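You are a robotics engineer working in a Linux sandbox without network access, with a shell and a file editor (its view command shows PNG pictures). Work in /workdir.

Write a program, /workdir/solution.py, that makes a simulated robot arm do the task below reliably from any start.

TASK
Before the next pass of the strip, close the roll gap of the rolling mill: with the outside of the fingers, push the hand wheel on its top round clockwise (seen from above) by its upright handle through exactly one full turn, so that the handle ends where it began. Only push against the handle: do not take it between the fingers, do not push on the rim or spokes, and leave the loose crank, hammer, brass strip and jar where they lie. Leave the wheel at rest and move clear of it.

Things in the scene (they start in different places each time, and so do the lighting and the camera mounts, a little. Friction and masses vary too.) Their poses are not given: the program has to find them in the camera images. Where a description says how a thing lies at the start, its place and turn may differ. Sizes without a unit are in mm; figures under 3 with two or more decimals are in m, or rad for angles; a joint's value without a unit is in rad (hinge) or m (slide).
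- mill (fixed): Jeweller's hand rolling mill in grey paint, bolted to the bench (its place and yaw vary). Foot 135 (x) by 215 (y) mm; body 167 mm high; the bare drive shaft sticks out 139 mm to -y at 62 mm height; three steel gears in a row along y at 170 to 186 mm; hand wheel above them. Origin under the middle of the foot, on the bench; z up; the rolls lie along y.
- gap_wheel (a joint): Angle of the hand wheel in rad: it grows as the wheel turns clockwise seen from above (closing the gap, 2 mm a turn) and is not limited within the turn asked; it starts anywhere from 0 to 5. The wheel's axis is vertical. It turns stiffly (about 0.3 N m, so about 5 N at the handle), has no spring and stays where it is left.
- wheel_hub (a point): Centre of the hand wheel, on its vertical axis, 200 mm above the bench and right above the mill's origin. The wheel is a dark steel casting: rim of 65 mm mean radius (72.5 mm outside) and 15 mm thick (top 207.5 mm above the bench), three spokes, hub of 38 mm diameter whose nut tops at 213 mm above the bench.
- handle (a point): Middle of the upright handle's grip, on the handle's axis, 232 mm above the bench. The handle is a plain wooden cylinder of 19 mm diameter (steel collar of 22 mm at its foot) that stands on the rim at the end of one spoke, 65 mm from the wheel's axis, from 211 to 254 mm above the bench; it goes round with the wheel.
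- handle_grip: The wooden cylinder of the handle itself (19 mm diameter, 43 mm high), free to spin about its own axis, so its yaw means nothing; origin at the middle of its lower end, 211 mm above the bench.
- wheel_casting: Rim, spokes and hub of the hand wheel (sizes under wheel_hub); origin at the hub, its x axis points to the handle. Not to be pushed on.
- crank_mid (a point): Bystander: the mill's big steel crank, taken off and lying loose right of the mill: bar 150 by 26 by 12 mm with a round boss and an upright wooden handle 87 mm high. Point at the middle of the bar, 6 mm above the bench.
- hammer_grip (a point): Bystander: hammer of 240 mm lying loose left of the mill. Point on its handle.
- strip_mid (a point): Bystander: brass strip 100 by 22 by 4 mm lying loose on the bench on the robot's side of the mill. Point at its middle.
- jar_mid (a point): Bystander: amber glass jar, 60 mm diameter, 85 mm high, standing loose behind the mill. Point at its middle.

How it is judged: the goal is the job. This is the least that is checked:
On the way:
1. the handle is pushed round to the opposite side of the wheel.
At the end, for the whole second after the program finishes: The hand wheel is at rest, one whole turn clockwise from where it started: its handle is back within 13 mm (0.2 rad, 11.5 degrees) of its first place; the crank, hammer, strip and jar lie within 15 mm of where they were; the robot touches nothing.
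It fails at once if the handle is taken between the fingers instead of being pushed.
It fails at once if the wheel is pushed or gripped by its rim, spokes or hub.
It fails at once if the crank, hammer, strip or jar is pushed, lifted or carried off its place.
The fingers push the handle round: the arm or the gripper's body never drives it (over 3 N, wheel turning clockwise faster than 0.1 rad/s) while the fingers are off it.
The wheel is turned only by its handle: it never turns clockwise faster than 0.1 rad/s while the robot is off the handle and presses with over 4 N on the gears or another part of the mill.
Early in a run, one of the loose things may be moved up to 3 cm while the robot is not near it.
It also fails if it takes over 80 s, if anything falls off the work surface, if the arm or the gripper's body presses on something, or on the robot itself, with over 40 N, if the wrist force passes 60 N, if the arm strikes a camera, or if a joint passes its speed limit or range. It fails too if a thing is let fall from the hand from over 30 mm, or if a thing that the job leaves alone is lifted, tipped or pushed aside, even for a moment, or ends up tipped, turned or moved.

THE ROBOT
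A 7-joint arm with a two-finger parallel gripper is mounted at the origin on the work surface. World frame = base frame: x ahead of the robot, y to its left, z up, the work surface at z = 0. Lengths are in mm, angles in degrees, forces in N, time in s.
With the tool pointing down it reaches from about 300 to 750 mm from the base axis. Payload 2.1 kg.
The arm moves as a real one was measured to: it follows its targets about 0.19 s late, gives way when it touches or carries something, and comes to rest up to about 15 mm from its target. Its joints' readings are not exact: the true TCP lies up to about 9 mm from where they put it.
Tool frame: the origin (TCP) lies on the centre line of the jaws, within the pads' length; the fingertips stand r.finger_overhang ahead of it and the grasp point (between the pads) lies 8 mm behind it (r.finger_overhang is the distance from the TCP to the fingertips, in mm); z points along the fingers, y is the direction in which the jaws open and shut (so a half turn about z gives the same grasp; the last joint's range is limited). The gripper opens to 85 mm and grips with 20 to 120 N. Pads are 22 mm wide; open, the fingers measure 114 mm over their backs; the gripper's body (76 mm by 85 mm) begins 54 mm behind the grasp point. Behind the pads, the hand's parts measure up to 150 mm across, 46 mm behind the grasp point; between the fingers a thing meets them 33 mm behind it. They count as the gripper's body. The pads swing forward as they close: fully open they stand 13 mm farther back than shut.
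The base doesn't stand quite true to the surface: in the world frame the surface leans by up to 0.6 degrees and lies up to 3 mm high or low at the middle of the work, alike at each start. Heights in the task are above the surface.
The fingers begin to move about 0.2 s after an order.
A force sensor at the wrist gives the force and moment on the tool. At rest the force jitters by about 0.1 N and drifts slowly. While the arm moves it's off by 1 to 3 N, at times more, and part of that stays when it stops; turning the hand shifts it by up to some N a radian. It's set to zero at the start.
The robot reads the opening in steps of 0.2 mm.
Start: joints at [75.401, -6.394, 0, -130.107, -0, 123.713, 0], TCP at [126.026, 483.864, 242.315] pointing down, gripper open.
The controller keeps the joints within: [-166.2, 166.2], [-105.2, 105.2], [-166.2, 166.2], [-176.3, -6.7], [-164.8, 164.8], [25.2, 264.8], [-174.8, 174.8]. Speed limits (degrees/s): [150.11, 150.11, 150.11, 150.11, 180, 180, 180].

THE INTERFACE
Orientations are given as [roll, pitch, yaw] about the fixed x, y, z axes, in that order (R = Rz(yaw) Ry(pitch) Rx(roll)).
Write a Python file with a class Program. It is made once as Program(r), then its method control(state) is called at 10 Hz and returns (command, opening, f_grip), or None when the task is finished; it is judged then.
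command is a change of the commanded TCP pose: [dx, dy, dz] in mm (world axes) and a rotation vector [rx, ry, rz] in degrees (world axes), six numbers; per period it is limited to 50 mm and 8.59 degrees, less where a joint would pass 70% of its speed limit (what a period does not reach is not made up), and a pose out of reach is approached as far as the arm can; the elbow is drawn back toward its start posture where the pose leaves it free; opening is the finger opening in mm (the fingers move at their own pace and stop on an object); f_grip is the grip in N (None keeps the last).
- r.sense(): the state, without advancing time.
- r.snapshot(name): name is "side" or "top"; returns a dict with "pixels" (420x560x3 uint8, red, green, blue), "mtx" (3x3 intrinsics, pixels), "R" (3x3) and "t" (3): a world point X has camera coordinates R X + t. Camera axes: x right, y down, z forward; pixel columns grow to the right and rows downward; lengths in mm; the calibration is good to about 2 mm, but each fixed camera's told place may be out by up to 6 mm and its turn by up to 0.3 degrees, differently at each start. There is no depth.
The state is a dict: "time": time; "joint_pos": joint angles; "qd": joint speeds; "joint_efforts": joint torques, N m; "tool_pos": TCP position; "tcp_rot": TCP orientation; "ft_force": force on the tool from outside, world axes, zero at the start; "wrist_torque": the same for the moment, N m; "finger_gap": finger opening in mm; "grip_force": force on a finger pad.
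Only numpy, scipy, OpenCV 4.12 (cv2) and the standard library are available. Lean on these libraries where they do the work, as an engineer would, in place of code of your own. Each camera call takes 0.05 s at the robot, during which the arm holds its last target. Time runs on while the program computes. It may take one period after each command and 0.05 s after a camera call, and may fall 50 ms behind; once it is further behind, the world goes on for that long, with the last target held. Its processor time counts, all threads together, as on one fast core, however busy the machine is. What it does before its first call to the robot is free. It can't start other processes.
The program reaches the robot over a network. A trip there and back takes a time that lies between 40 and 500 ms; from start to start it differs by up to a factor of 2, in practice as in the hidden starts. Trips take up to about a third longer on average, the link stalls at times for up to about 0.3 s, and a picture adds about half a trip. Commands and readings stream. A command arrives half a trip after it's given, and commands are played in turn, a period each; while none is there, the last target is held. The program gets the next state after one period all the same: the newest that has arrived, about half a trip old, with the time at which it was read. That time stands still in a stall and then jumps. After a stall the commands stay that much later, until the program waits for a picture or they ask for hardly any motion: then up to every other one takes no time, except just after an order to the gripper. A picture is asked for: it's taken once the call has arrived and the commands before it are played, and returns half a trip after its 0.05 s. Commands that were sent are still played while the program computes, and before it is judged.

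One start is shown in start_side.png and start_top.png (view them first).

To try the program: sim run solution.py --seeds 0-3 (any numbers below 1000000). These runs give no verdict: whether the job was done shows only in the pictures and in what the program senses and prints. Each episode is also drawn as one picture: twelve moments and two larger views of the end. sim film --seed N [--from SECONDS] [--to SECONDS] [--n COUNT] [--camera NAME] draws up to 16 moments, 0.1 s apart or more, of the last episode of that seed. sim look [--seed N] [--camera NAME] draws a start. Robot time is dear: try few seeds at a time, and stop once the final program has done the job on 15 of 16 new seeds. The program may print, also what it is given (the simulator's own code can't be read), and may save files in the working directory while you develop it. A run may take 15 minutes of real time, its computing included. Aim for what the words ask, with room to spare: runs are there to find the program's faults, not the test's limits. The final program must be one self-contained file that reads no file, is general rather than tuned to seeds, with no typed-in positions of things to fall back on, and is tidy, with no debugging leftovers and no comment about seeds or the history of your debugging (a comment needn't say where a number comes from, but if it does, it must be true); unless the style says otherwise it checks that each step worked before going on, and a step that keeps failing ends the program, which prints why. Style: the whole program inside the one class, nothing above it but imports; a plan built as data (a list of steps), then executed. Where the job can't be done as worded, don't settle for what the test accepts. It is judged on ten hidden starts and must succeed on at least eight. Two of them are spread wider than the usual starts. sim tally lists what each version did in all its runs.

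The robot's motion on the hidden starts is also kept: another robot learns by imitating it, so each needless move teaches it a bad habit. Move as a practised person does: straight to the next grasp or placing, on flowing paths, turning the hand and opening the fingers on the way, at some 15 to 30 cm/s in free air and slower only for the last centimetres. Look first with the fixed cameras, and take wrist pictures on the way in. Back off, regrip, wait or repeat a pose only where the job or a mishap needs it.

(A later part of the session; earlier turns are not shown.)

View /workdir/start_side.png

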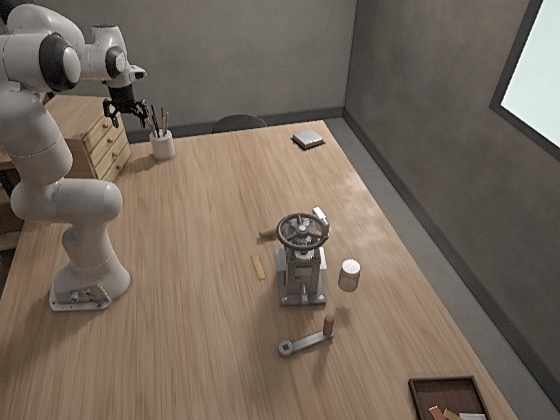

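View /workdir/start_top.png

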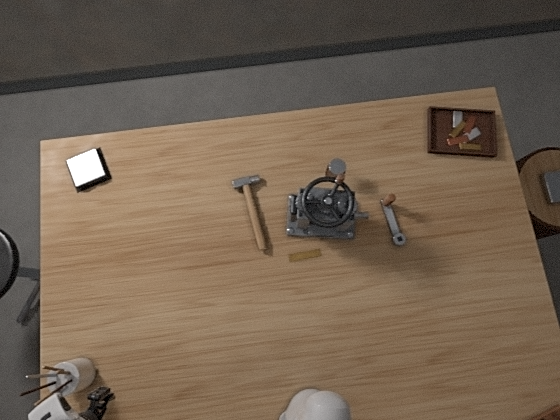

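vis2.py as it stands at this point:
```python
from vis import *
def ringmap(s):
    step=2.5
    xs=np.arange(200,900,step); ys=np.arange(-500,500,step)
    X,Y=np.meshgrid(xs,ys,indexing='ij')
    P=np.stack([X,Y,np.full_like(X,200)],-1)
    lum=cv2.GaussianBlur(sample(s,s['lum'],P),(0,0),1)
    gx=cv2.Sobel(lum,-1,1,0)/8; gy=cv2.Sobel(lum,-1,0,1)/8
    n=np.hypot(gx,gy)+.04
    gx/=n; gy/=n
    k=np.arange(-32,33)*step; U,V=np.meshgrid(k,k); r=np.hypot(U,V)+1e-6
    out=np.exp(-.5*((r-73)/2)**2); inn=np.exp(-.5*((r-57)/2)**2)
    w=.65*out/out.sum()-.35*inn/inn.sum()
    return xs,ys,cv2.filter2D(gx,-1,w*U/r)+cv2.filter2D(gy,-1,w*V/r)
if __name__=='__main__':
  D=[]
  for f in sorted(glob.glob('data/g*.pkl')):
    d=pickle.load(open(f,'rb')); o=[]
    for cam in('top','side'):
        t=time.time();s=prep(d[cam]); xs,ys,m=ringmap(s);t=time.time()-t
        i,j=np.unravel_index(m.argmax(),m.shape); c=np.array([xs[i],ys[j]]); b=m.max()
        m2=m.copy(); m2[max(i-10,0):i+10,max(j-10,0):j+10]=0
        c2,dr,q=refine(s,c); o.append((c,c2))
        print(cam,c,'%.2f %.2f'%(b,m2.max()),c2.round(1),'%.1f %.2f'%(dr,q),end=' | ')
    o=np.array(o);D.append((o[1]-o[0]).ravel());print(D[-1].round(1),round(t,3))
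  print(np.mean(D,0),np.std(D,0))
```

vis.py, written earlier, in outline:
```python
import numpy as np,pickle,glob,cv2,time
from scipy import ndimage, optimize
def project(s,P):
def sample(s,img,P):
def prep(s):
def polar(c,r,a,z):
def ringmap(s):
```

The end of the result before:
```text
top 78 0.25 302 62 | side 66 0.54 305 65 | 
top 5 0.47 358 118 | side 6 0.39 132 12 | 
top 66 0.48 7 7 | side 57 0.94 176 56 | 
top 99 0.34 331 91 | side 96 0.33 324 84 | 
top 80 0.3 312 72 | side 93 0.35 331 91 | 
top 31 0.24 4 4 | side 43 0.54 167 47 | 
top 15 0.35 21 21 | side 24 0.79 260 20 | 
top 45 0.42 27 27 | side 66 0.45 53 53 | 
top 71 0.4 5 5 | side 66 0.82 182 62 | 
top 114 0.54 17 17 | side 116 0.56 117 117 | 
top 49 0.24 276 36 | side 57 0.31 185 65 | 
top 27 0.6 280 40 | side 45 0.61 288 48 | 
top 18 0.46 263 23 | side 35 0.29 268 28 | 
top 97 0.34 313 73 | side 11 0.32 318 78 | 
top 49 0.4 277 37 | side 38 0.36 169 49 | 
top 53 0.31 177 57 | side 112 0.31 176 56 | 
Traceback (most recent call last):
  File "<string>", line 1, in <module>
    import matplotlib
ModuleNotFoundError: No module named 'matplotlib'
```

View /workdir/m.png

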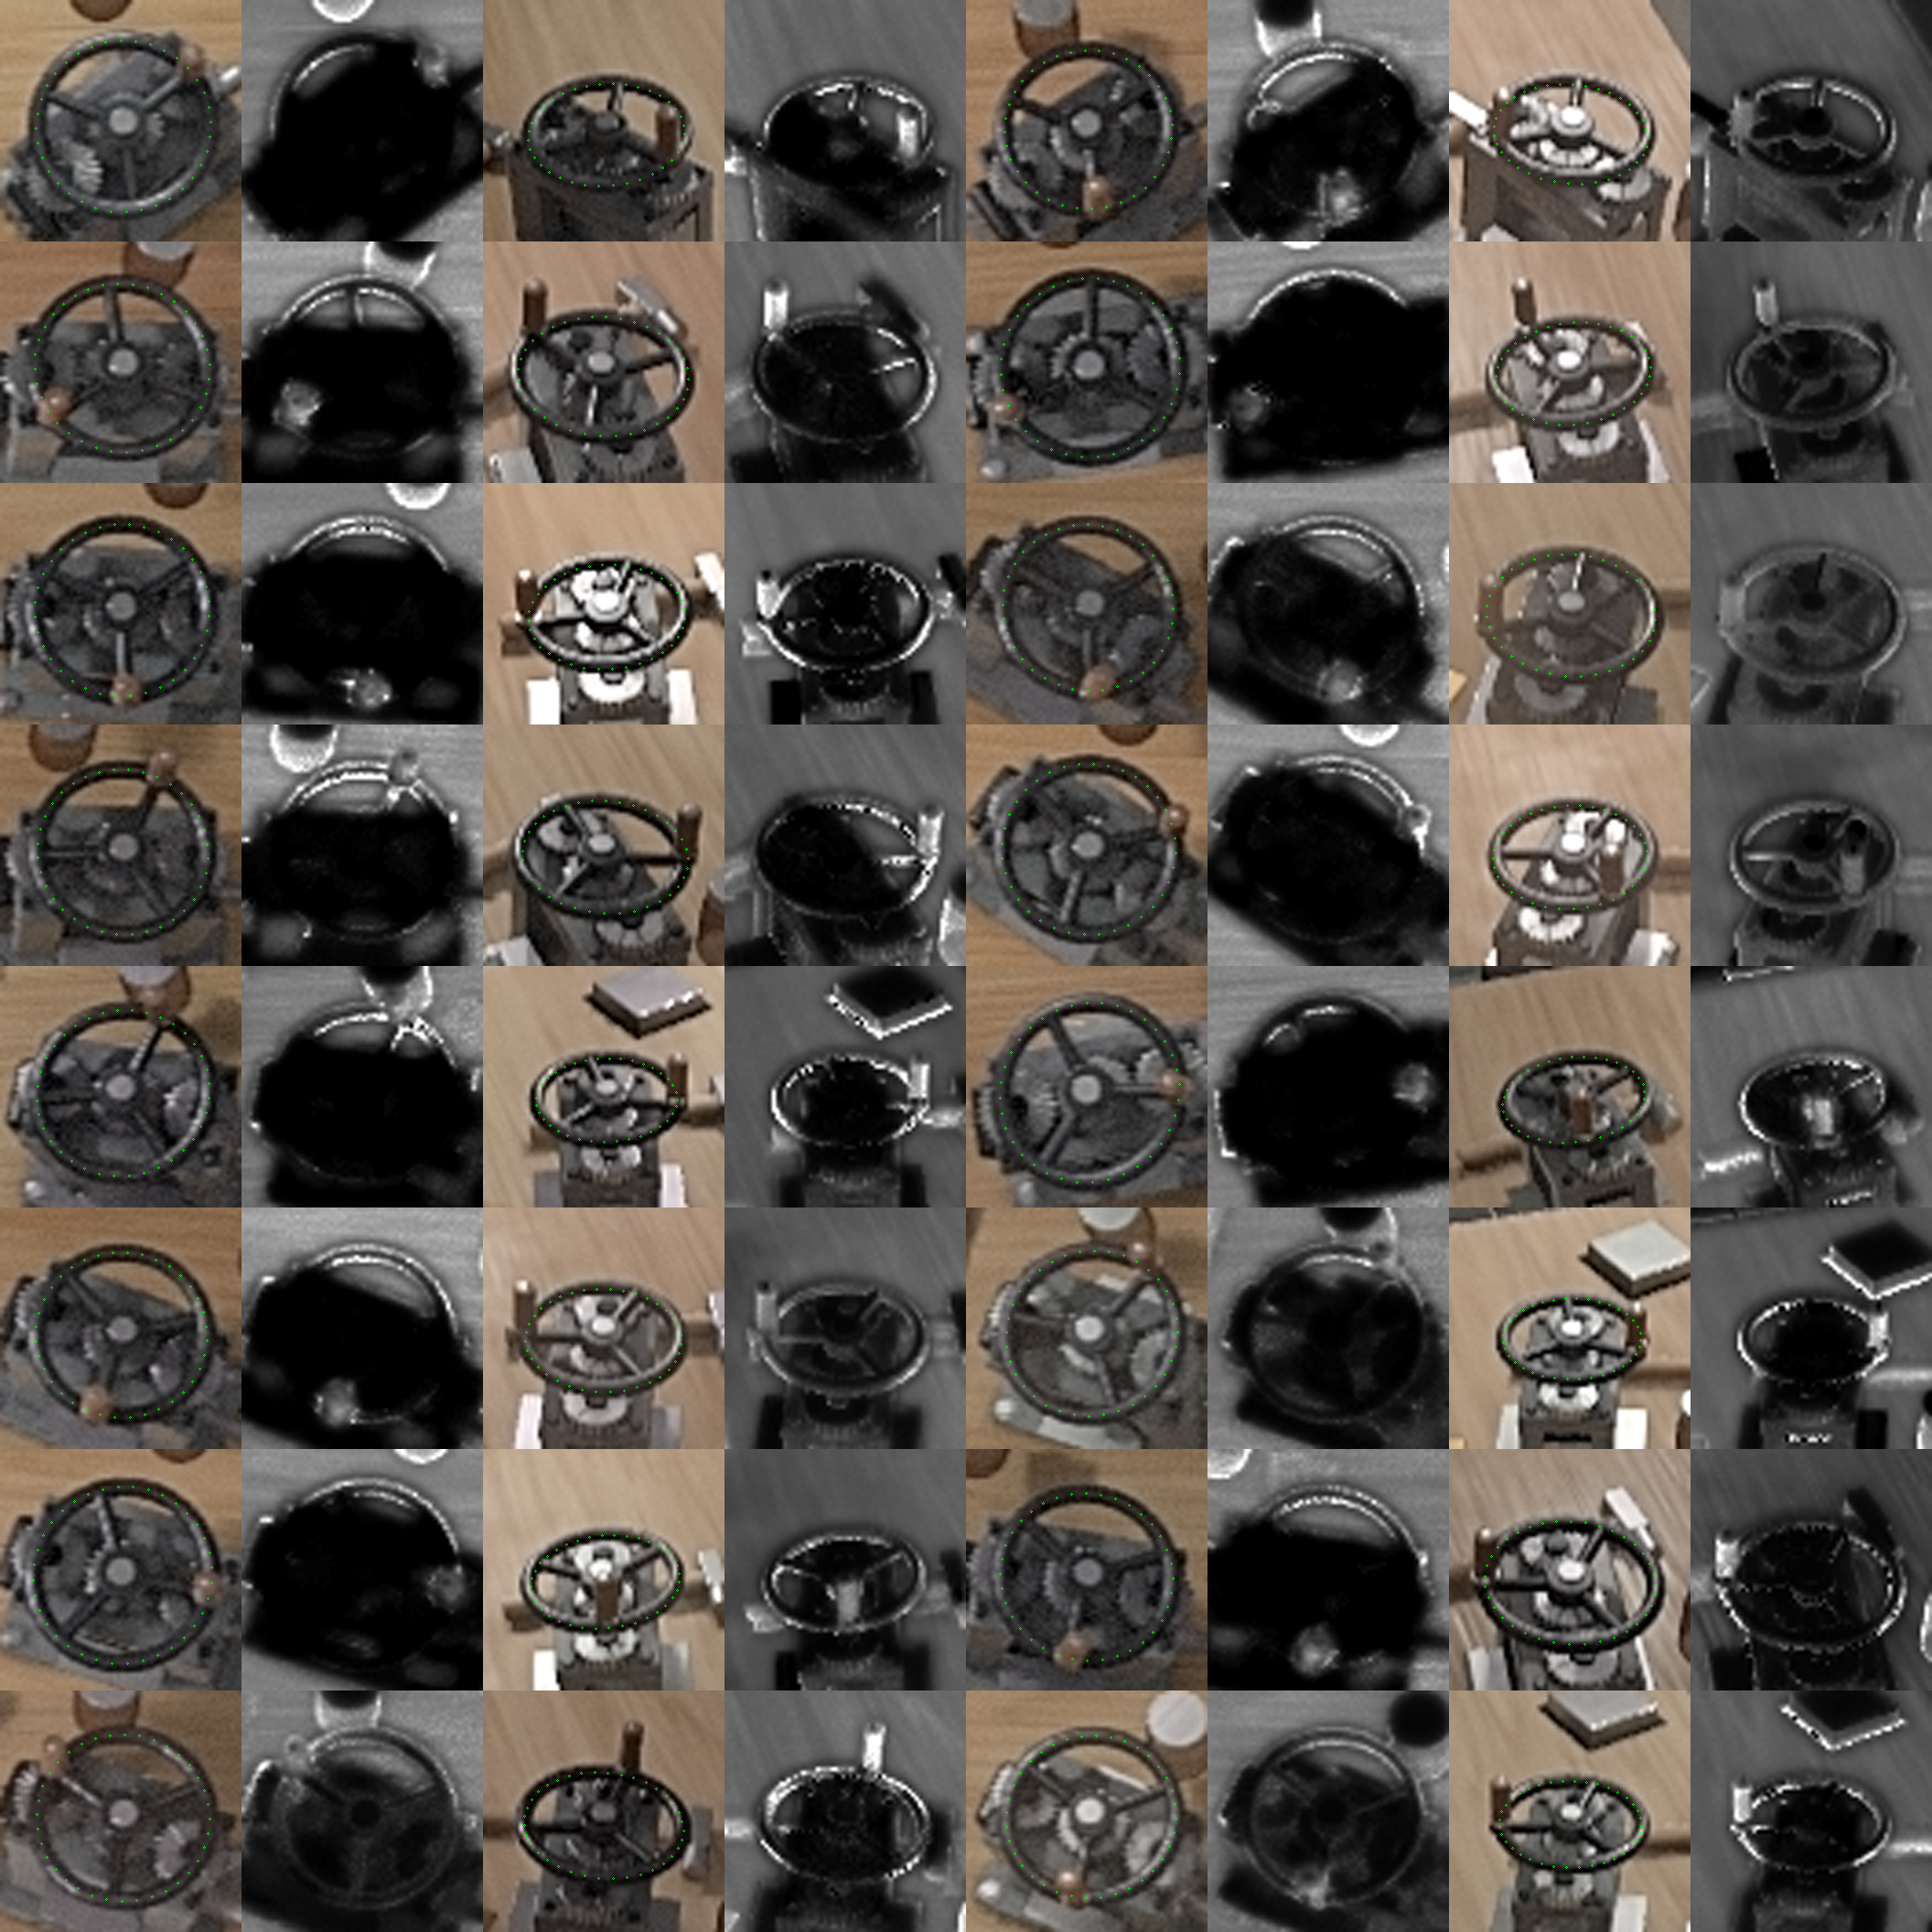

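```bash
cd /workdir; cat > vis4.py <<'E'
from vis2 import *
A=np.radians(np.arange(0,360,1.))
def refine2(s,c):
    a=np.linspace(0,2*np.pi,120,endpoint=False)[:,None]
    eye=-s['R'].T@s['t']
    off=np.arange(-8,8.1,.25)
    gray=np.exp(s['lum'])
    for it in range(2):
        v=np.r_[c,200]-eye
        e=np.c_[np.cos(a),np.sin(a),0*a]; tg=np.c_[-np.sin(a),np.cos(a),0*a]
        n=np.cross(tg,v); n/=np.linalg.norm(n,axis=1,keepdims=True)
        k=abs((n*e).sum(1))[:,None]
        P=polar(c,65+(7.5+off)/k,a,200.)
        g=ndimage.gaussian_filter1d(sample(s,gray,P),3,axis=1,order=1,mode='nearest')
        d=off[g.argmax(1)]; 
        wood=sample(s,s['warm'],polar(c,65+np.array([[14.,18]])/k,a,200.)).min(1)
        w=(wood>.6*np.percentile(wood,90))*1.
        w=np.maximum(w,.15)
        J=e[:,:2]*k
        f=optimize.least_squares(lambda p:w*(J@p-d),np.zeros(2),loss='cauchy',f_scale=.7)
        c=c+f.x
    return c,(w==1).sum(),np.median(abs(f.fun[w==1]))
def nut(s,c):
    g=np.arange(-20,20.1,.5); X,Y=np.meshgrid(g,g,indexing='ij')
    im=sample(s,np.exp(s['lum']),np.stack([X+c[0],Y+c[1],0*X+213],-1))
    im=cv2.GaussianBlur(im,(0,0),10)-cv2.GaussianBlur(im,(0,0),14)
    im=im[20:-20,20:-20]
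    i,j=np.unravel_index(im.argmax(),im.shape)
    return np.array([g[i+20],g[j+20]])
def side_score(s,c):
    eye=-s['R'].T@s['t']; v=np.r_[c,200]-eye; u=np.cross(v,[0,0,1]); u/=np.linalg.norm(u)
    P=polar(c,65.,A[:,None],np.arange(215,248,3.)[None])
    L=lambda o,im:sample(s,im,P+o*u)
    w=s['warm']
    mid=(L(-4,w)+L(0,w)+L(4,w))/3
    v1=np.median(mid-(L(-15,w)+L(15,w))/2,axis=1)
    return v1
def top_score(s,c):
    rgb=s['pixels'].astype('f4')
    g=np.linspace(0,2*np.pi,8,endpoint=False)
    def disc(im,r,z):
        P=polar(c,65.,A[:,None],z)+np.c_[r*np.cos(g),r*np.sin(g),0*g][None]
        return sample(s,im,P)
    red=rgb[...,0]-rgb[...,2]
    o=np.minimum.reduce([disc(red,5,z).mean(1) for z in (215.,232.,248.)])
    # rim interrupted
    rim=sample(s,s['lum'],polar(c,np.array([[62.,65,68]]),A[:,None],208.)).min(1)
    red2=rgb[...,0]-rgb[...,1]
    v=disc(red,4,225.).mean(1)
    b=disc(s['lum'],4,225.).mean(1)
    return v/np.percentile(red,70), b-np.median(b)
if __name__=='__main__':
  T=[]
  for f in sorted(glob.glob('data/g*.pkl')):
    d=pickle.load(open(f,'rb')); o=[]; cs={}
    for cam in('top','side'):
        s=prep(d[cam]); xs,ys,m=ringmap(s)
        i,j=np.unravel_index(m.argmax(),m.shape); c=np.array([xs[i],ys[j]])
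        c2,n,q=refine2(s,c); cs[cam]=c2
        print(cam,(c2-c).round(1),n,q.round(2),nut(s,c2),end=' | ')
    print((cs['side']-cs['top']).round(1),end=' ')
    a=side_score(d['side'],cs['side']); b,b2=top_score(d['top'],cs['top'])
    print(a.argmax(),b.argmax(),b2.argmax())
    im=np.full((200,720,3),255,'u1')
    for v,col in((a,(255,0,0)),(b*.5,(0,0,255)),(b2*.5,(0,160,0))):
        cv2.polylines(im,[np.c_[np.arange(360)*2,150-v*200].astype('i4')],False,col)
    T.append(im)
  cv2.imwrite('m.png',np.hstack([np.vstack(T[:8]),np.vstack(T[8:])]))
E
python3 vis4.py
```

View /workdir/m.png

```text
top [ 2.2 -1.3] 52 1.63 [-0.5  1. ] | side [0.9 1.2] 78 0.58 [ 1. -2.] | [  3.7 -15. ] 305 307 12
top [ 0.5 -0.2] 49 0.5 [0. 1.] | side [0.8 3. ] 82 1.54 [-0.5  0.5] | [-7.2 -1.8] 129 124 121
top [-0.8  4.3] 42 0.39 [ 0.  -0.5] | side [0.6 7.3] 85 4.66 [3.5 0. ] | [-1.1  8.1] 184 178 173
top [ 0.8 -0.2] 50 0.52 [0.  0.5] | side [ 3.4 -2.1] 87 1.78 [-4.   4.5] | [ 2.6 -4.4] 350 320 344
top [0.6 4.8] 47 0.64 [0.5 0. ] | side [3.  4.4] 80 1.88 [-1.5 -1. ] | [2.4 7.1] 324 30 76
top [0.3 2.2] 44 0.35 [ 0.5 -1. ] | side [-7.8 -2.5] 96 2.25 [7. 4.] | [-5.6 -4.7] 158 166 162
top [-0.8  1.6] 49 0.39 [ 1. -1.] | side [-0.8 -1. ] 80 2.03 [1.  4.5] | [-2.5  2.4] 263 30 100
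top [ 1.2 -0.5] 53 0.61 [-1.5  0.5] | side [-1.3 -1.6] 78 1.03 [-0.5  0.5] | [5.  3.9] 55 56 61
top [-0.5  4.9] 58 0.71 [0. 1.] | side [-4.8 -0.6] 87 2.38 [5.5 5.5] | [-16.8  -3. ] 190 355 357
top [-1.5  0.1] 47 0.45 [-0.5  0. ] | side [-0.3 -2. ] 79 2.14 [-1.5  5. ] | [-1.2 -9.6] 118 113 110
top [1.1 1.7] 50 0.33 [ 0.5 -1. ] | side [-1.3  2.1] 95 0.79 [ 0.  -0.5] | [ 0.2 10.4] 188 183 179
top [0.5 6.6] 43 0.54 [ 0.  -0.5] | side [ 0.6 -2.4] 90 2.25 [0.5 3.5] | [7.7 1. ] 286 287 293
top [1.  1.5] 48 1.65 [ 0.5 -1. ] | side [3.  4.9] 86 0.97 [ 3. -9.] | [-8.   3.4] 265 266 31
top [1.2 2.7] 50 0.86 [-0.5  0. ] | side [3.6 5.9] 97 2.32 [-1.5 -2. ] | [-7.6  0.7] 317 27 86
top [1.9 6.9] 51 0.43 [0. 0.] | side [1.9 4.6] 76 1.73 [ 0. -2.] | [ 0.  -4.8] 172 166 161
top [2.2 2.6] 49 0.66 [ 0.  -0.5] | side [-3.  1.] 99 2.14 [3.  1.5] | [-5.2 -6.7] 173 20 71
```

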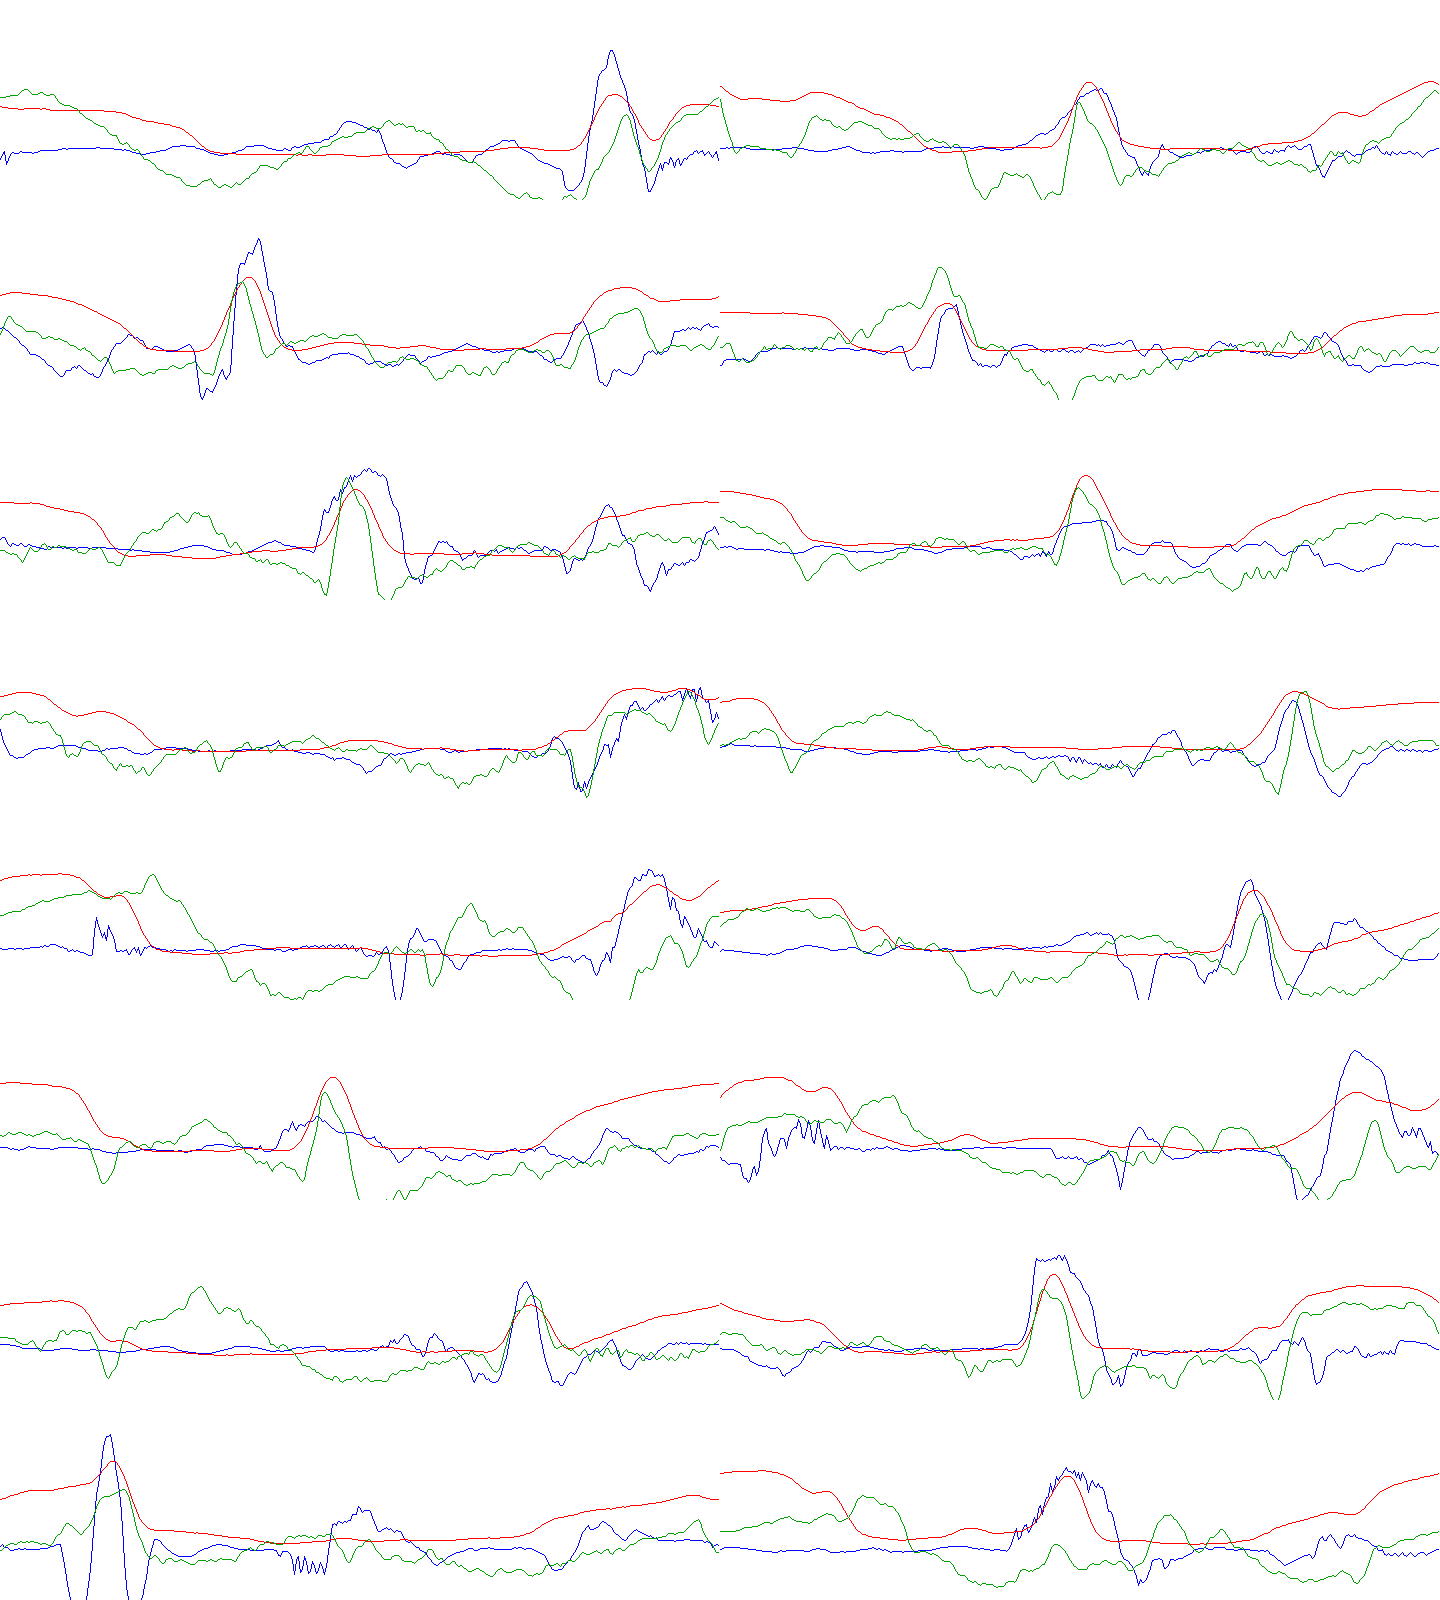

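```bash
cd /workdir; cat > exp1.py <<'E'
import numpy as np, pickle, os
from scipy.spatial.transform import Rotation as Ro
class Program:
    def __init__(s,r):
        s.r=r; s.g=s.run(); s.log=[]; s.pics=[]; s.st=r.sense(); s.p=s.st['tool_pos'].copy(); s.yaw=s.st['tcp_rot'][2]
    def control(s,st):
        s.st=st
        try: p,yaw=next(s.g)
        except StopIteration:
            pickle.dump((s.log,s.pics),open(f'data/e1.pkl','wb')); return None
        c=np.r_[p-s.p,0,0,yaw-s.yaw]; s.p=np.array(p,float); s.yaw=yaw
        s.log.append((st,s.p.copy(),yaw))
        return c,0,20
    def go(s,p,yaw,T):
        p0,y0=s.p.copy(),s.yaw
        for u in np.linspace(0,1,int(T*10)+1)[1:]:
            k=u*u*(3-2*u); yield p0+k*(np.array(p)-p0),y0+k*(yaw-y0)
    def hold(s,T):
        for i in range(int(T*10)): yield s.p,s.yaw
    def snap(s):
        s.pics.append({n:s.r.snapshot(n) for n in('top','side')}|{'st':s.r.sense()})
    def run(s):
        yield from s.go([625,0,340],75,3); yield from s.hold(1.5); s.snap()
        for u in np.linspace(0,1,61)[1:]:
            a=-2*np.pi*u; yield np.array([560+65*np.cos(a),65*np.sin(a),340]),75
        yield from s.hold(1.5)
        yield from s.go([420,-520,560],0,3); yield from s.hold(1); s.snap()
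        yield from s.go([420,-520,560],-90,1.5); yield from s.hold(1); s.snap()
E
sim run exp1.py --seeds 2; cat > t.py <<'E'
import pickle,numpy as np,cv2
np.set_printoptions(precision=1,suppress=True,linewidth=200)
from vis import project
log,pics=pickle.load(open('data/e1.pkl','rb'))
for i,(st,p,y) in enumerate(log[:125]): print(i,round(st['time'],2),p,st['tool_pos']-p,st['tcp_rot'],st['ft_force'],(st['wrist_torque']*1000),round(st['finger_gap'],1))
T=[]
for d in pics:
    u=project(d['side'],d['st']['tool_pos'][None])[0]; print(u)
    im=cv2.warpAffine(d['side']['pixels'],np.array([[5,0,300-5*u[0]],[0,5,450-5*u[1]]]),(600,600),flags=cv2.INTER_CUBIC)
    im=(255*(im/255)**.6).astype('u1');cv2.circle(im,(300,450),3,(0,255,0));T.append(im)
cv2.imwrite('m.png',np.hstack(T)[...,::-1])
E
python3 t.py
```

View /workdir/m.png

```text
seed 2: ran (21.35 s)
  peaks (forces smoothed over 0.04 s; joint_speed as a share of its limit): {'wrist_N': 3.49, 'joint_speed': 0.46}
seed 2 drawn, picture: /workdir/pics/film_17_2.png
1 run
0 0.0 [127.6 482.  241.5] [-1.6  1.6 -0.3] [180.    0.1  75.4] [0. 0. 0.] [ 0.8  4.4 -2.4] 85.5
1 0.03 [132.3 477.4 242.5] [-6.4  6.2 -1.3] [180.    0.1  75.4] [-0.1 -0.1  0. ] [-0.7 -0.9 -8.3] 85.5
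2 0.03 [139.9 470.  244. ] [-14.   13.5  -2.8] [180.    0.1  75.4] [-0.1 -0.1  0. ] [-0.7 -0.9 -8.3] 85.5
3 0.25 [150.2 460.  246. ] [-24.2  23.5  -4.8] [-180.     0.1   75.4] [ 0.  -0.1  0.1] [-2.5 -0.3 -3.9] 85.5
4 0.35 [162.9 447.7 248.5] [-36.9  35.8  -7.4] [-180.     0.1   75.4] [-0.3 -0.  -0. ] [18.1 24.4  8.8] 73.3
5 0.45 [177.8 433.3 251.5] [-50.4  49.5 -10.7] [-180.     0.2   75.2] [-0.3 -0.1 -0.3] [16.7 42.7 -1.3] 59.0
6 0.55 [194.8 416.8 254.8] [-62.8  63.5 -15. ] [-179.9    0.3   75. ] [-0.4  0.8  0.4] [39.6 60.6 -9.8] 43.9
7 0.65 [213.5 398.7 258.5] [-72.9  76.4 -19.2] [-179.9    0.4   74.8] [-1.3  1.4 -0.1] [54.2 56.3  3. ] 28.2
8 0.75 [233.7 379.1 262.6] [-81.   87.7 -22.3] [-179.7    0.4   74.6] [-0.2  0.  -0.6] [46.  28.6  0.5] 12.2
9 0.85 [255.3 358.2 266.8] [-87.4  97.5 -24.3] [-179.7    0.1   74.5] [-0.2  0.3 -0. ] [38.3 13.5 -1.8] 0.2
10 0.95 [278.  336.2 271.3] [-92.8 105.  -25.3] [-179.7    0.    74.4] [-0.4  0.2  0. ] [14.7 14.4  8.5] 0.0
11 1.05 [301.6 313.3 276. ] [-97.7 110.7 -25.8] [-179.7   -0.    74.4] [-0.2 -0.3  0.2] [15.4 17.4 -9.9] 0.0
12 1.15 [325.9 289.8 280.8] [-101.9  115.1  -26.1] [-179.8   -0.1   74.3] [-0.5 -0.6  1.5] [18.6 14.7  0.7] 0.0
13 1.25 [350.6 265.9 285.7] [-105.2  118.2  -26.2] [-179.8   -0.1   74.3] [-0.4 -0.5 -0.8] [ 4.3  4.  -4.3] 0.0
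14 1.33 [375.5 241.8 290.6] [-111.6  124.   -27.1] [-179.8   -0.2   74.2] [ 0.1 -1.1 -1.9] [-15.6  -0.3  -8.9] 0.0
15 1.45 [400.4 217.6 295.5] [-109.6  121.1  -26.4] [-179.8   -0.3   74.2] [ 0.2  0.7 -1.9] [-14.8  -0.   10.6] 0.0
16 1.54 [425.1 193.7 300.4] [-112.9  122.9  -27.3] [-179.9   -0.4   74.2] [ 0.1  1.5 -1.7] [ -1.1 -11.4  -8.6] 0.0
17 1.65 [449.3 170.2 305.2] [-112.5  118.9  -28.5] [-179.9   -0.6   74.1] [-0.4  0.2 -0.4] [-28.5   4.6  -1.7] 0.0
18 1.75 [472.9 147.4 309.9] [-113.1  116.4  -29.1] [-179.9   -0.8   74.1] [ 0.1 -0.9 -0.8] [-33.4  -8.3  -5.1] 0.0
19 1.84 [495.6 125.4 314.4] [-115.2  115.3  -28.3] [-179.9   -1.1   74.1] [ 1.6 -0.1 -0.6] [-51.3   7.4  -6.3] 0.0
20 1.95 [517.2 104.4 318.7] [-112.5  109.3  -25.3] [-180.    -1.6   74.1] [-2.1 -0.   0.1] [-59.2  22.6   4.4] 0.0
21 2.05 [537.5  84.8 322.7] [-109.7  104.   -23. ] [179.8  -1.8  74.2] [ 0.4 -0.9  0.4] [-60.3  28.6   3.3] 0.0
22 2.15 [556.2  66.7 326.4] [-105.    97.   -21.2] [179.3  -1.6  74.3] [-0.3 -0.4 -0.4] [-68.   29.6 -10.1] 0.0
23 2.25 [573.1  50.3 329.7] [-99.2  89.1 -19.9] [178.9  -1.3  74.3] [-0.9 -1.1  0.4] [-73.4  24.6   6.9] 0.0
24 2.35 [588.   35.8 332.7] [-92.6  81.4 -18.6] [178.8  -1.1  74.3] [0.2 0.7 0.3] [-70.4  27.   -2.1] 0.0
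25 2.45 [600.7  23.5 335.2] [-84.9  73.3 -17.1] [178.8  -1.   74.3] [-0.6 -0.5 -0.1] [-68.4  30.1  -3.7] 0.0
26 2.55 [611.   13.5 337.2] [-75.8  64.2 -15.4] [178.8  -0.8  74.3] [-0.8 -0.7  1. ] [-62.8  16.2 -12.4] 0.0
27 2.64 [618.6   6.2 338.7] [-66.8  55.6 -13.7] [178.8  -0.7  74.3] [-0.  -0.8 -0.4] [-67.5  16.9  -0.3] 0.0
28 2.75 [623.4   1.6 339.7] [-53.7  43.2 -11.3] [178.8  -0.6  74.2] [ 0.   0.6 -1.2] [-57.8  22.    1. ] 0.0
29 2.85 [625.   0. 340.] [-40.7  30.6  -9.1] [178.8  -0.4  74.2] [-0.5  0.3 -0. ] [-53.7   4.4  -7.1] 0.0
30 2.95 [625.   0. 340.] [-28.1  18.2  -7.1] [178.9  -0.2  74.2] [ 0.1 -0.9  0.4] [-79.4   7.4   4.6] 0.0
31 3.05 [625.   0. 340.] [-17.7   8.5  -5.7] [178.9  -0.   74.2] [ 0.5 -1.5  0.3] [-65.1  -5.8  -5.1] 0.0
32 3.15 [625.   0. 340.] [-9.9  2.  -4.8] [179.    0.2  74.2] [ 0.8 -0.8  0.6] [-69.5  -9.9  -8.5] 0.0
33 3.25 [625.   0. 340.] [-4.7 -1.4 -4.6] [179.    0.3  74.2] [ 0.  -0.6  0.1] [-46.2  -4.8  -2.4] 0.0
34 3.34 [625.   0. 340.] [-2.1 -2.2 -4.7] [179.1   0.4  74.3] [ 0.7 -0.5  0.4] [-45.2  13.4   5.9] 0.0
35 3.45 [625.   0. 340.] [-0.8 -1.1 -4.8] [179.2   0.3  74.4] [-0.   0.1  0. ] [-16.8  10.1  -2.2] 0.0
36 3.55 [625.   0. 340.] [-0.3  0.2 -4.6] [179.2   0.2  74.5] [ 0.2 -0.   0.1] [-17.1  25.6  -3. ] 0.0
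37 3.65 [625.   0. 340.] [ 0.1  0.9 -4.4] [179.3  -0.   74.6] [ 0.  -0.4  0.1] [-20.6  25.2   5.8] 0.0
38 3.75 [625.   0. 340.] [ 0.4  1.3 -4.6] [179.3  -0.2  74.6] [-0.1 -0.1  0.3] [-40.2  24.8  -3.3] 0.0
39 3.85 [625.   0. 340.] [ 0.7  1.7 -4.8] [179.4  -0.3  74.6] [-0.2 -0.1  0.4] [-46.5  24.9   3.3] 0.0
40 3.95 [625.   0. 340.] [ 0.9  2.  -5. ] [179.4  -0.5  74.7] [ 0.1 -0.   0.2] [-44.7  28.7  -2.8] 0.0
41 4.05 [625.   0. 340.] [ 1.2  2.4 -5.2] [179.5  -0.6  74.7] [ 0.4 -0.4 -0.1] [-49.5  25.7 -12.5] 0.0
42 4.14 [625.   0. 340.] [ 1.4  2.8 -5.4] [179.5  -0.8  74.7] [-0.2 -0.2  0.1] [-52.2  32.2  -3.6] 0.0
43 4.25 [625.   0. 340.] [ 1.6  3.2 -5.6] [179.6  -0.9  74.8] [-0.  -0.1  0. ] [-42.1  19.7  -2.4] 0.0
44 4.33 [625.   0. 340.] [ 1.8  3.3 -5.7] [179.6  -0.9  74.9] [ 0.2 -0.2  0.1] [-53.3  16.9  -5.2] 0.0
45 4.44 [624.6  -6.8 340. ] [ 2.3 10.1 -5.8] [179.6  -0.9  74.9] [ 0.1 -0.1  0.1] [-46.4  34.8   0.2] 0.0
46 5.06 [623.6 -13.5 340. ] [ 3.9 16.4 -6.2] [179.6  -1.   75.2] [ 0.1 -0.1  0.1] [-46.9  19.1 -10.8] 0.0
47 5.16 [621.8 -20.1 340. ] [ 5.7 23.  -6.2] [179.6  -1.   75.2] [-0.1  0.   0.1] [-30.7  19.1  10.4] 0.0
48 5.26 [619.4 -26.4 340. ] [ 8.2 28.  -6.2] [179.6  -0.9  75.2] [0.3 0.5 0.4] [-14.6  23.3  -5.5] 0.0
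49 5.36 [616.3 -32.5 340. ] [11.2 29.6 -6.3] [179.6  -0.8  74.8] [ 0.   0.7 -0.3] [-21.3  10.7  -4.8] 0.0
50 5.46 [612.6 -38.2 340. ] [14.8 28.6 -6.5] [179.6  -0.7  74.4] [-0.3 -0.2 -0.2] [-28.   19.6  -2.9] 0.0
51 5.55 [608.3 -43.5 340. ] [18.9 26.9 -6.6] [179.6  -0.7  74.2] [-0.6  0.2  0.2] [-49.8  23.    3.3] 0.0
52 5.66 [603.5 -48.3 340. ] [23.3 23.7 -6.6] [179.6  -0.6  74.1] [-0.2 -0.1 -0.7] [-47.3  22.5  -7.4] 0.0
53 5.76 [598.2 -52.6 340. ] [27.7 21.2 -6.3] [179.6  -0.5  74. ] [ 0.8 -0.7  0.3] [-61.7  -1.1  -1.4] 0.0
54 5.84 [592.5 -56.3 340. ] [31.6 19.9 -6. ] [179.7  -0.5  74. ] [ 0.1 -0.1  0.5] [-51.7  -3.2   7.4] 0.0
55 5.96 [586.4 -59.4 340. ] [33.2 16.8 -5.8] [179.8  -0.5  74. ] [-0.5  0.3 -0.4] [-53.    0.9  -2.1] 0.0
56 6.06 [580.1 -61.8 340. ] [34.6 14.4 -5.4] [180.   -0.4  73.9] [-0.5 -0.3  0.9] [-47.5  18.8   4.7] 0.0
57 6.15 [573.5 -63.6 340. ] [36.  12.4 -5. ] [-179.9   -0.4   73.9] [-0.   0.5 -0.1] [-55.    4.4   9.9] 0.0
58 6.25 [566.8 -64.6 340. ] [36.6  9.9 -4.5] [-179.7   -0.4   73.9] [-0.1 -0.8  0.3] [-49.   -2.3   2.4] 0.0
59 6.35 [560. -65. 340.] [36.8  7.3 -4.2] [-179.4   -0.4   73.9] [0.1 1.2 0.1] [-50.2   0.6  -3.8] 0.0
60 6.45 [553.2 -64.6 340. ] [36.5  4.6 -3.9] [-179.2   -0.4   73.9] [ 0.8 -0.2  0.5] [-61.3 -15.1  -3.6] 0.0
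61 6.56 [546.5 -63.6 340. ] [35.3  1.7 -3.6] [-179.    -0.4   73.9] [ 1.1 -0.5 -0.5] [-48.4  -8.2  -8.4] 0.0
62 6.65 [539.9 -61.8 340. ] [35.  -0.9 -3.3] [-178.7   -0.4   74. ] [-0.2 -0.8 -1. ] [-61.9 -20.2   4.6] 0.0
63 6.76 [533.6 -59.4 340. ] [33.3 -3.5 -3. ] [-178.6   -0.4   74. ] [ 1.  -0.   0.1] [-56.5 -16.  -10.5] 0.0
64 6.86 [527.5 -56.3 340. ] [32.4 -6.1 -2.8] [-178.5   -0.4   74.1] [ 0.7 -0.2  0.4] [-65.1 -22.8  -7. ] 0.0
65 6.95 [521.8 -52.6 340. ] [31.8 -8.8 -2.7] [-178.4   -0.5   74.3] [ 0.3 -0.2  0.2] [-61.  -21.3   4.8] 0.0
66 7.05 [516.5 -48.3 340. ] [ 30.4 -11.3  -2.7] [-178.4   -0.5   74.5] [0.1 0.4 0. ] [-53.2 -20.3   2.3] 0.0
67 7.16 [511.7 -43.5 340. ] [ 28.1 -13.5  -2.7] [-178.4   -0.6   74.8] [ 0.8 -0.3  0.6] [-58.7 -17.2   3.9] 0.0
68 7.26 [507.4 -38.2 340. ] [ 26.1 -15.7  -2.6] [-178.3   -0.7   75.1] [ 0.  -0.7  0.5] [-57.9 -19.6   3.7] 0.0
69 7.36 [503.7 -32.5 340. ] [ 23.8 -17.6  -2.6] [-178.3   -0.7   75.3] [-0.2  0.1  0.3] [-57.9 -11.    0.7] 0.0
70 7.45 [500.6 -26.4 340. ] [ 21.8 -19.6  -2.5] [-178.3   -0.7   75.3] [ 0.2 -0.7  0.1] [-69.7 -24.8  -3. ] 0.0
71 7.56 [498.2 -20.1 340. ] [ 18.6 -20.5  -2.5] [-178.3   -0.8   75.4] [ 0.7 -0.3  0.3] [-64.8 -24.7  -8.2] 0.0
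72 7.65 [496.4 -13.5 340. ] [ 16.1 -21.9  -2.4] [-178.3   -0.8   75.4] [-0.1 -0.6  0.2] [-55.7 -18.   -5.2] 0.0
73 7.76 [495.4  -6.8 340. ] [ 12.7 -22.3  -2.4] [-178.3   -0.8   75.5] [-0.8 -0.  -0.5] [-59.7 -24.9  -6.8] 0.0
74 7.86 [495.  -0. 340.] [  9.6 -23.2  -2.4] [-178.3   -0.7   75.5] [-1.  -0.5  0.2] [-55.8 -14.5   0.1] 0.0
75 7.96 [495.4   6.8 340. ] [  6.4 -24.1  -2.4] [-178.3   -0.7   75.5] [-0.5 -0.3  0.2] [-55.2 -26.9  -3.6] 0.0
76 8.06 [496.4  13.5 340. ] [  3.1 -24.8  -2.4] [-178.4   -0.6   75.5] [-0.3 -0.1  0.7] [-54.3 -11.2   6.4] 0.0
77 8.16 [498.2  20.1 340. ] [ -0.1 -25.4  -2.5] [-178.4   -0.5   75.5] [ 0.  -0.6  0.4] [-50.7 -20.6  -0.6] 0.0
78 8.25 [500.6  26.4 340. ] [ -3.3 -26.3  -2.5] [-178.5   -0.4   75.5] [ 0.   0.1 -0. ] [-36.   -6.3  -1.5] 0.0
79 8.35 [503.7  32.5 340. ] [ -6.5 -26.5  -2.5] [-178.5   -0.2   75.5] [ 0.1  0.1 -0. ] [-38.6 -21.9  -6.5] 0.0
80 8.45 [507.4  38.2 340. ] [-10.  -26.5  -2.4] [-178.6   -0.1   75.5] [ 0.8 -1.  -0.3] [-37.4 -17.6   1.6] 0.0
81 8.56 [511.7  43.5 340. ] [-14.  -25.4  -2.3] [-178.7   -0.    75.5] [ 0.3 -0.2 -0.5] [-25.3 -28.3  -5.3] 0.0
82 8.65 [516.5  48.3 340. ] [-18.5 -24.8  -2.1] [-178.9   -0.    75.5] [ 0.2 -0.4 -0. ] [-32.1  -9.7   1. ] 0.0
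83 8.76 [521.8  52.6 340. ] [-23.2 -22.8  -2. ] [-179.     0.    75.5] [ 0.4  0.1 -0.3] [-19.3  -3.6  -1.9] 0.0
84 8.86 [527.5  56.3 340. ] [-27.5 -21.2  -2.1] [-179.2    0.1   75.5] [-0.6 -0.4  0.1] [-23.1  17.2   4.4] 0.0
85 8.95 [533.6  59.4 340. ] [-31.  -19.7  -2. ] [-179.3    0.1   75.5] [-0.8 -0.2 -0.3] [-18.2   9.8  -1.8] 0.0
86 9.06 [539.9  61.8 340. ] [-32.8 -17.2  -2. ] [-179.3    0.1   75.5] [-0.1 -0.6  0.5] [-24.8   3.  -11.7] 0.0
87 9.16 [546.5  63.6 340. ] [-34.2 -14.8  -2.2] [-179.4    0.1   75.5] [ 0.  -0.7 -0.6] [-19.4   7.1  -1.1] 0.0
88 9.25 [553.2  64.6 340. ] [-35.5 -12.6  -2.4] [-179.4    0.1   75.5] [ 0.2  0.4 -0.1] [-30.4   6.4   2.4] 0.0
89 9.35 [560.  65. 340.] [-35.9  -9.8  -2.7] [-179.5    0.1   75.5] [0.5 0.2 0.7] [-20.6   1.4  -3. ] 0.0
90 9.46 [566.8  64.6 340. ] [-35.4  -6.7  -2.9] [-179.6    0.    75.5] [ 0.6 -0.   0.3] [-29.   -1.2  -7.9] 0.0
91 9.56 [573.5  63.6 340. ] [-35.1  -3.8  -3.1] [-179.7   -0.1   75.5] [ 0.6 -0.3  0.1] [-14.7  -0.6  -8.6] 0.0
92 9.62 [580.1  61.8 340. ] [-37.4  -1.2  -3.2] [-179.8   -0.1   75.5] [-0.3 -0.4 -0.4] [-20.6   5.3   9.6] 0.0
93 9.76 [586.4  59.4 340. ] [-33.3   2.5  -3.4] [180.   -0.2  75.5] [-0.3 -0.6 -0.4] [-34.7  11.9  -4.2] 0.0
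94 9.86 [592.5  56.3 340. ] [-31.9   6.4  -3.5] [179.8  -0.3  75.5] [ 0.1 -0.  -0.4] [-29.   17.1  -3.6] 0.0
95 9.96 [598.2  52.6 340. ] [-30.4  10.9  -3.8] [179.7  -0.4  75.5] [-0.1 -0.8  0.3] [-28.7  20.1  -1.5] 0.0
96 10.06 [603.5  48.3 340. ] [-28.6  15.4  -4. ] [179.5  -0.5  75.4] [0.1 0.  1. ] [-8.9 26.8 -4.2] 0.0
97 10.15 [608.3  43.5 340. ] [-27.   19.3  -4.1] [179.4  -0.6  75.3] [-0.2  0.2 -0.2] [-22.   11.8   0.5] 0.0
98 10.24 [612.6  38.2 340. ] [-25.4  22.5  -4.3] [179.3  -0.6  75. ] [-0.5 -0.8  0.3] [-20.5  13.5  -9.3] 0.0
99 10.36 [616.3  32.5 340. ] [-22.2  24.5  -4.3] [179.3  -0.6  74.6] [ 0.1 -0.5  0.3] [-25.5  20.5   2.6] 0.0
100 10.46 [619.4  26.4 340. ] [-19.7  26.5  -4.3] [179.3  -0.5  74.4] [-0.1  0.1  0.3] [-31.6  13.8  -1.1] 0.0
101 10.56 [621.8  20.1 340. ] [-17.1  28.   -4.3] [179.3  -0.5  74.3] [ 0.2  0.  -0.3] [-26.3  22.9  -4.7] 0.0
102 10.66 [623.6  13.5 340. ] [-14.2  29.   -4.3] [179.3  -0.5  74.3] [ 0.7  0.2 -0.8] [-35.2  16.    6. ] 0.0
103 10.76 [624.6   6.8 340. ] [-11.2  29.8  -4.3] [179.3  -0.4  74.3] [ 0.4  0.5 -0.2] [-25.6  18.7   2.9] 0.0
104 10.85 [625.   0. 340.] [-8.4 30.9 -4.3] [179.3  -0.4  74.3] [-0.1 -0.4  0.3] [-44.2  14.6  -5.1] 0.0
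105 10.96 [625.   0. 340.] [-5.3 23.9 -4.3] [179.3  -0.3  74.3] [ 0.3 -0.2  0.6] [-32.9  17.1   1. ] 0.0
106 11.06 [625.   0. 340.] [-3.1 17.2 -4.3] [179.3  -0.3  74.3] [-0.1 -0.1  0.5] [-27.8  13.7  11.8] 0.0
107 11.16 [625.   0. 340.] [-1.6 10.4 -4.3] [179.3  -0.2  74.3] [0.1 0.4 0.2] [-28.3  20.8  11.7] 0.0
108 11.26 [625.   0. 340.] [-0.8  4.3 -4.2] [179.3  -0.2  74.3] [ 0.2 -0.4 -0. ] [-73.1  20.    3.3] 0.0
109 11.35 [625.   0. 340.] [-0.5  1.5 -4.2] [179.3  -0.2  74.2] [-0.2 -0.7 -0.2] [-76.8  15.8   0.8] 0.0
110 11.45 [625.   0. 340.] [-0.4  1.1 -4. ] [179.3  -0.2  74.3] [-0.   0.2  0.1] [-1.8 16.3 -3.7] 0.0
111 11.56 [625.   0. 340.] [-0.4  1.1 -3.9] [179.3  -0.2  74.3] [0.  0.1 0.1] [-22.9  30.2   2.2] 0.0
112 11.65 [625.   0. 340.] [-0.4  1.1 -3.9] [179.3  -0.2  74.3] [-0.1 -0.1  0.1] [-17.9  24.6  -4.7] 0.0
113 11.76 [625.   0. 340.] [-0.4  1.1 -3.8] [179.3  -0.2  74.3] [ 0.1 -0.1  0.1] [-32.3  30.4  -3.9] 0.0
114 11.86 [625.   0. 340.] [-0.4  1.1 -3.9] [179.3  -0.2  74.3] [ 0.1 -0.2  0.1] [-42.5  17.7  -3.4] 0.0
115 11.96 [625.   0. 340.] [-0.4  1.1 -3.8] [179.3  -0.2  74.3] [ 0.  -0.1  0.1] [-33.4  33.8  -6.5] 0.0
116 12.06 [625.   0. 340.] [-0.4  1.1 -3.9] [179.3  -0.2  74.3] [ 0.  -0.1 -0.1] [-30.6  29.6   6.7] 0.0
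117 12.16 [625.   0. 340.] [-0.4  1.1 -3.9] [179.3  -0.2  74.3] [ 0.1  0.  -0. ] [-29.7  34.8   9.6] 0.0
118 12.26 [625.   0. 340.] [-0.4  1.1 -3.9] [179.3  -0.2  74.3] [ 0.1 -0.1  0.1] [-18.5  30.8  -8.5] 0.0
119 12.36 [625.   0. 340.] [-0.4  1.1 -3.9] [179.3  -0.2  74.3] [0. 0. 0.] [-31.   28.    0.3] 0.0
120 12.46 [624.3  -1.7 340.7] [ 0.3  2.8 -4.6] [179.3  -0.2  74.3] [ 0.3 -0.1  0. ] [-34.8  19.7   1.7] 0.0
121 12.56 [622.4  -6.6 342.8] [ 2.2  7.8 -6.6] [179.3  -0.2  74.3] [ 0.  -0.1  0. ] [-35.   32.7  -0.1] 0.0
122 12.66 [619.3 -14.6 346.2] [  5.3  15.7 -10. ] [179.3  -0.2  74.3] [ 0.1 -0.2  0.1] [-28.7  27.3  -3.4] 0.0
123 12.76 [615.  -25.3 350.7] [  9.5  26.4 -14.5] [179.3  -0.2  74.3] [ 0.1 -0.1  0.2] [-21.4  26.6   3.5] 0.0
124 12.86 [609.8 -38.5 356.3] [ 14.6  38.8 -19.9] [179.3  -0.1  74.2] [0.  0.9 0.2] [-1.9 20.7 -1.1] 0.0
[295.3 161.9]
[263.6 272.2]
[261.6 273.2]
```

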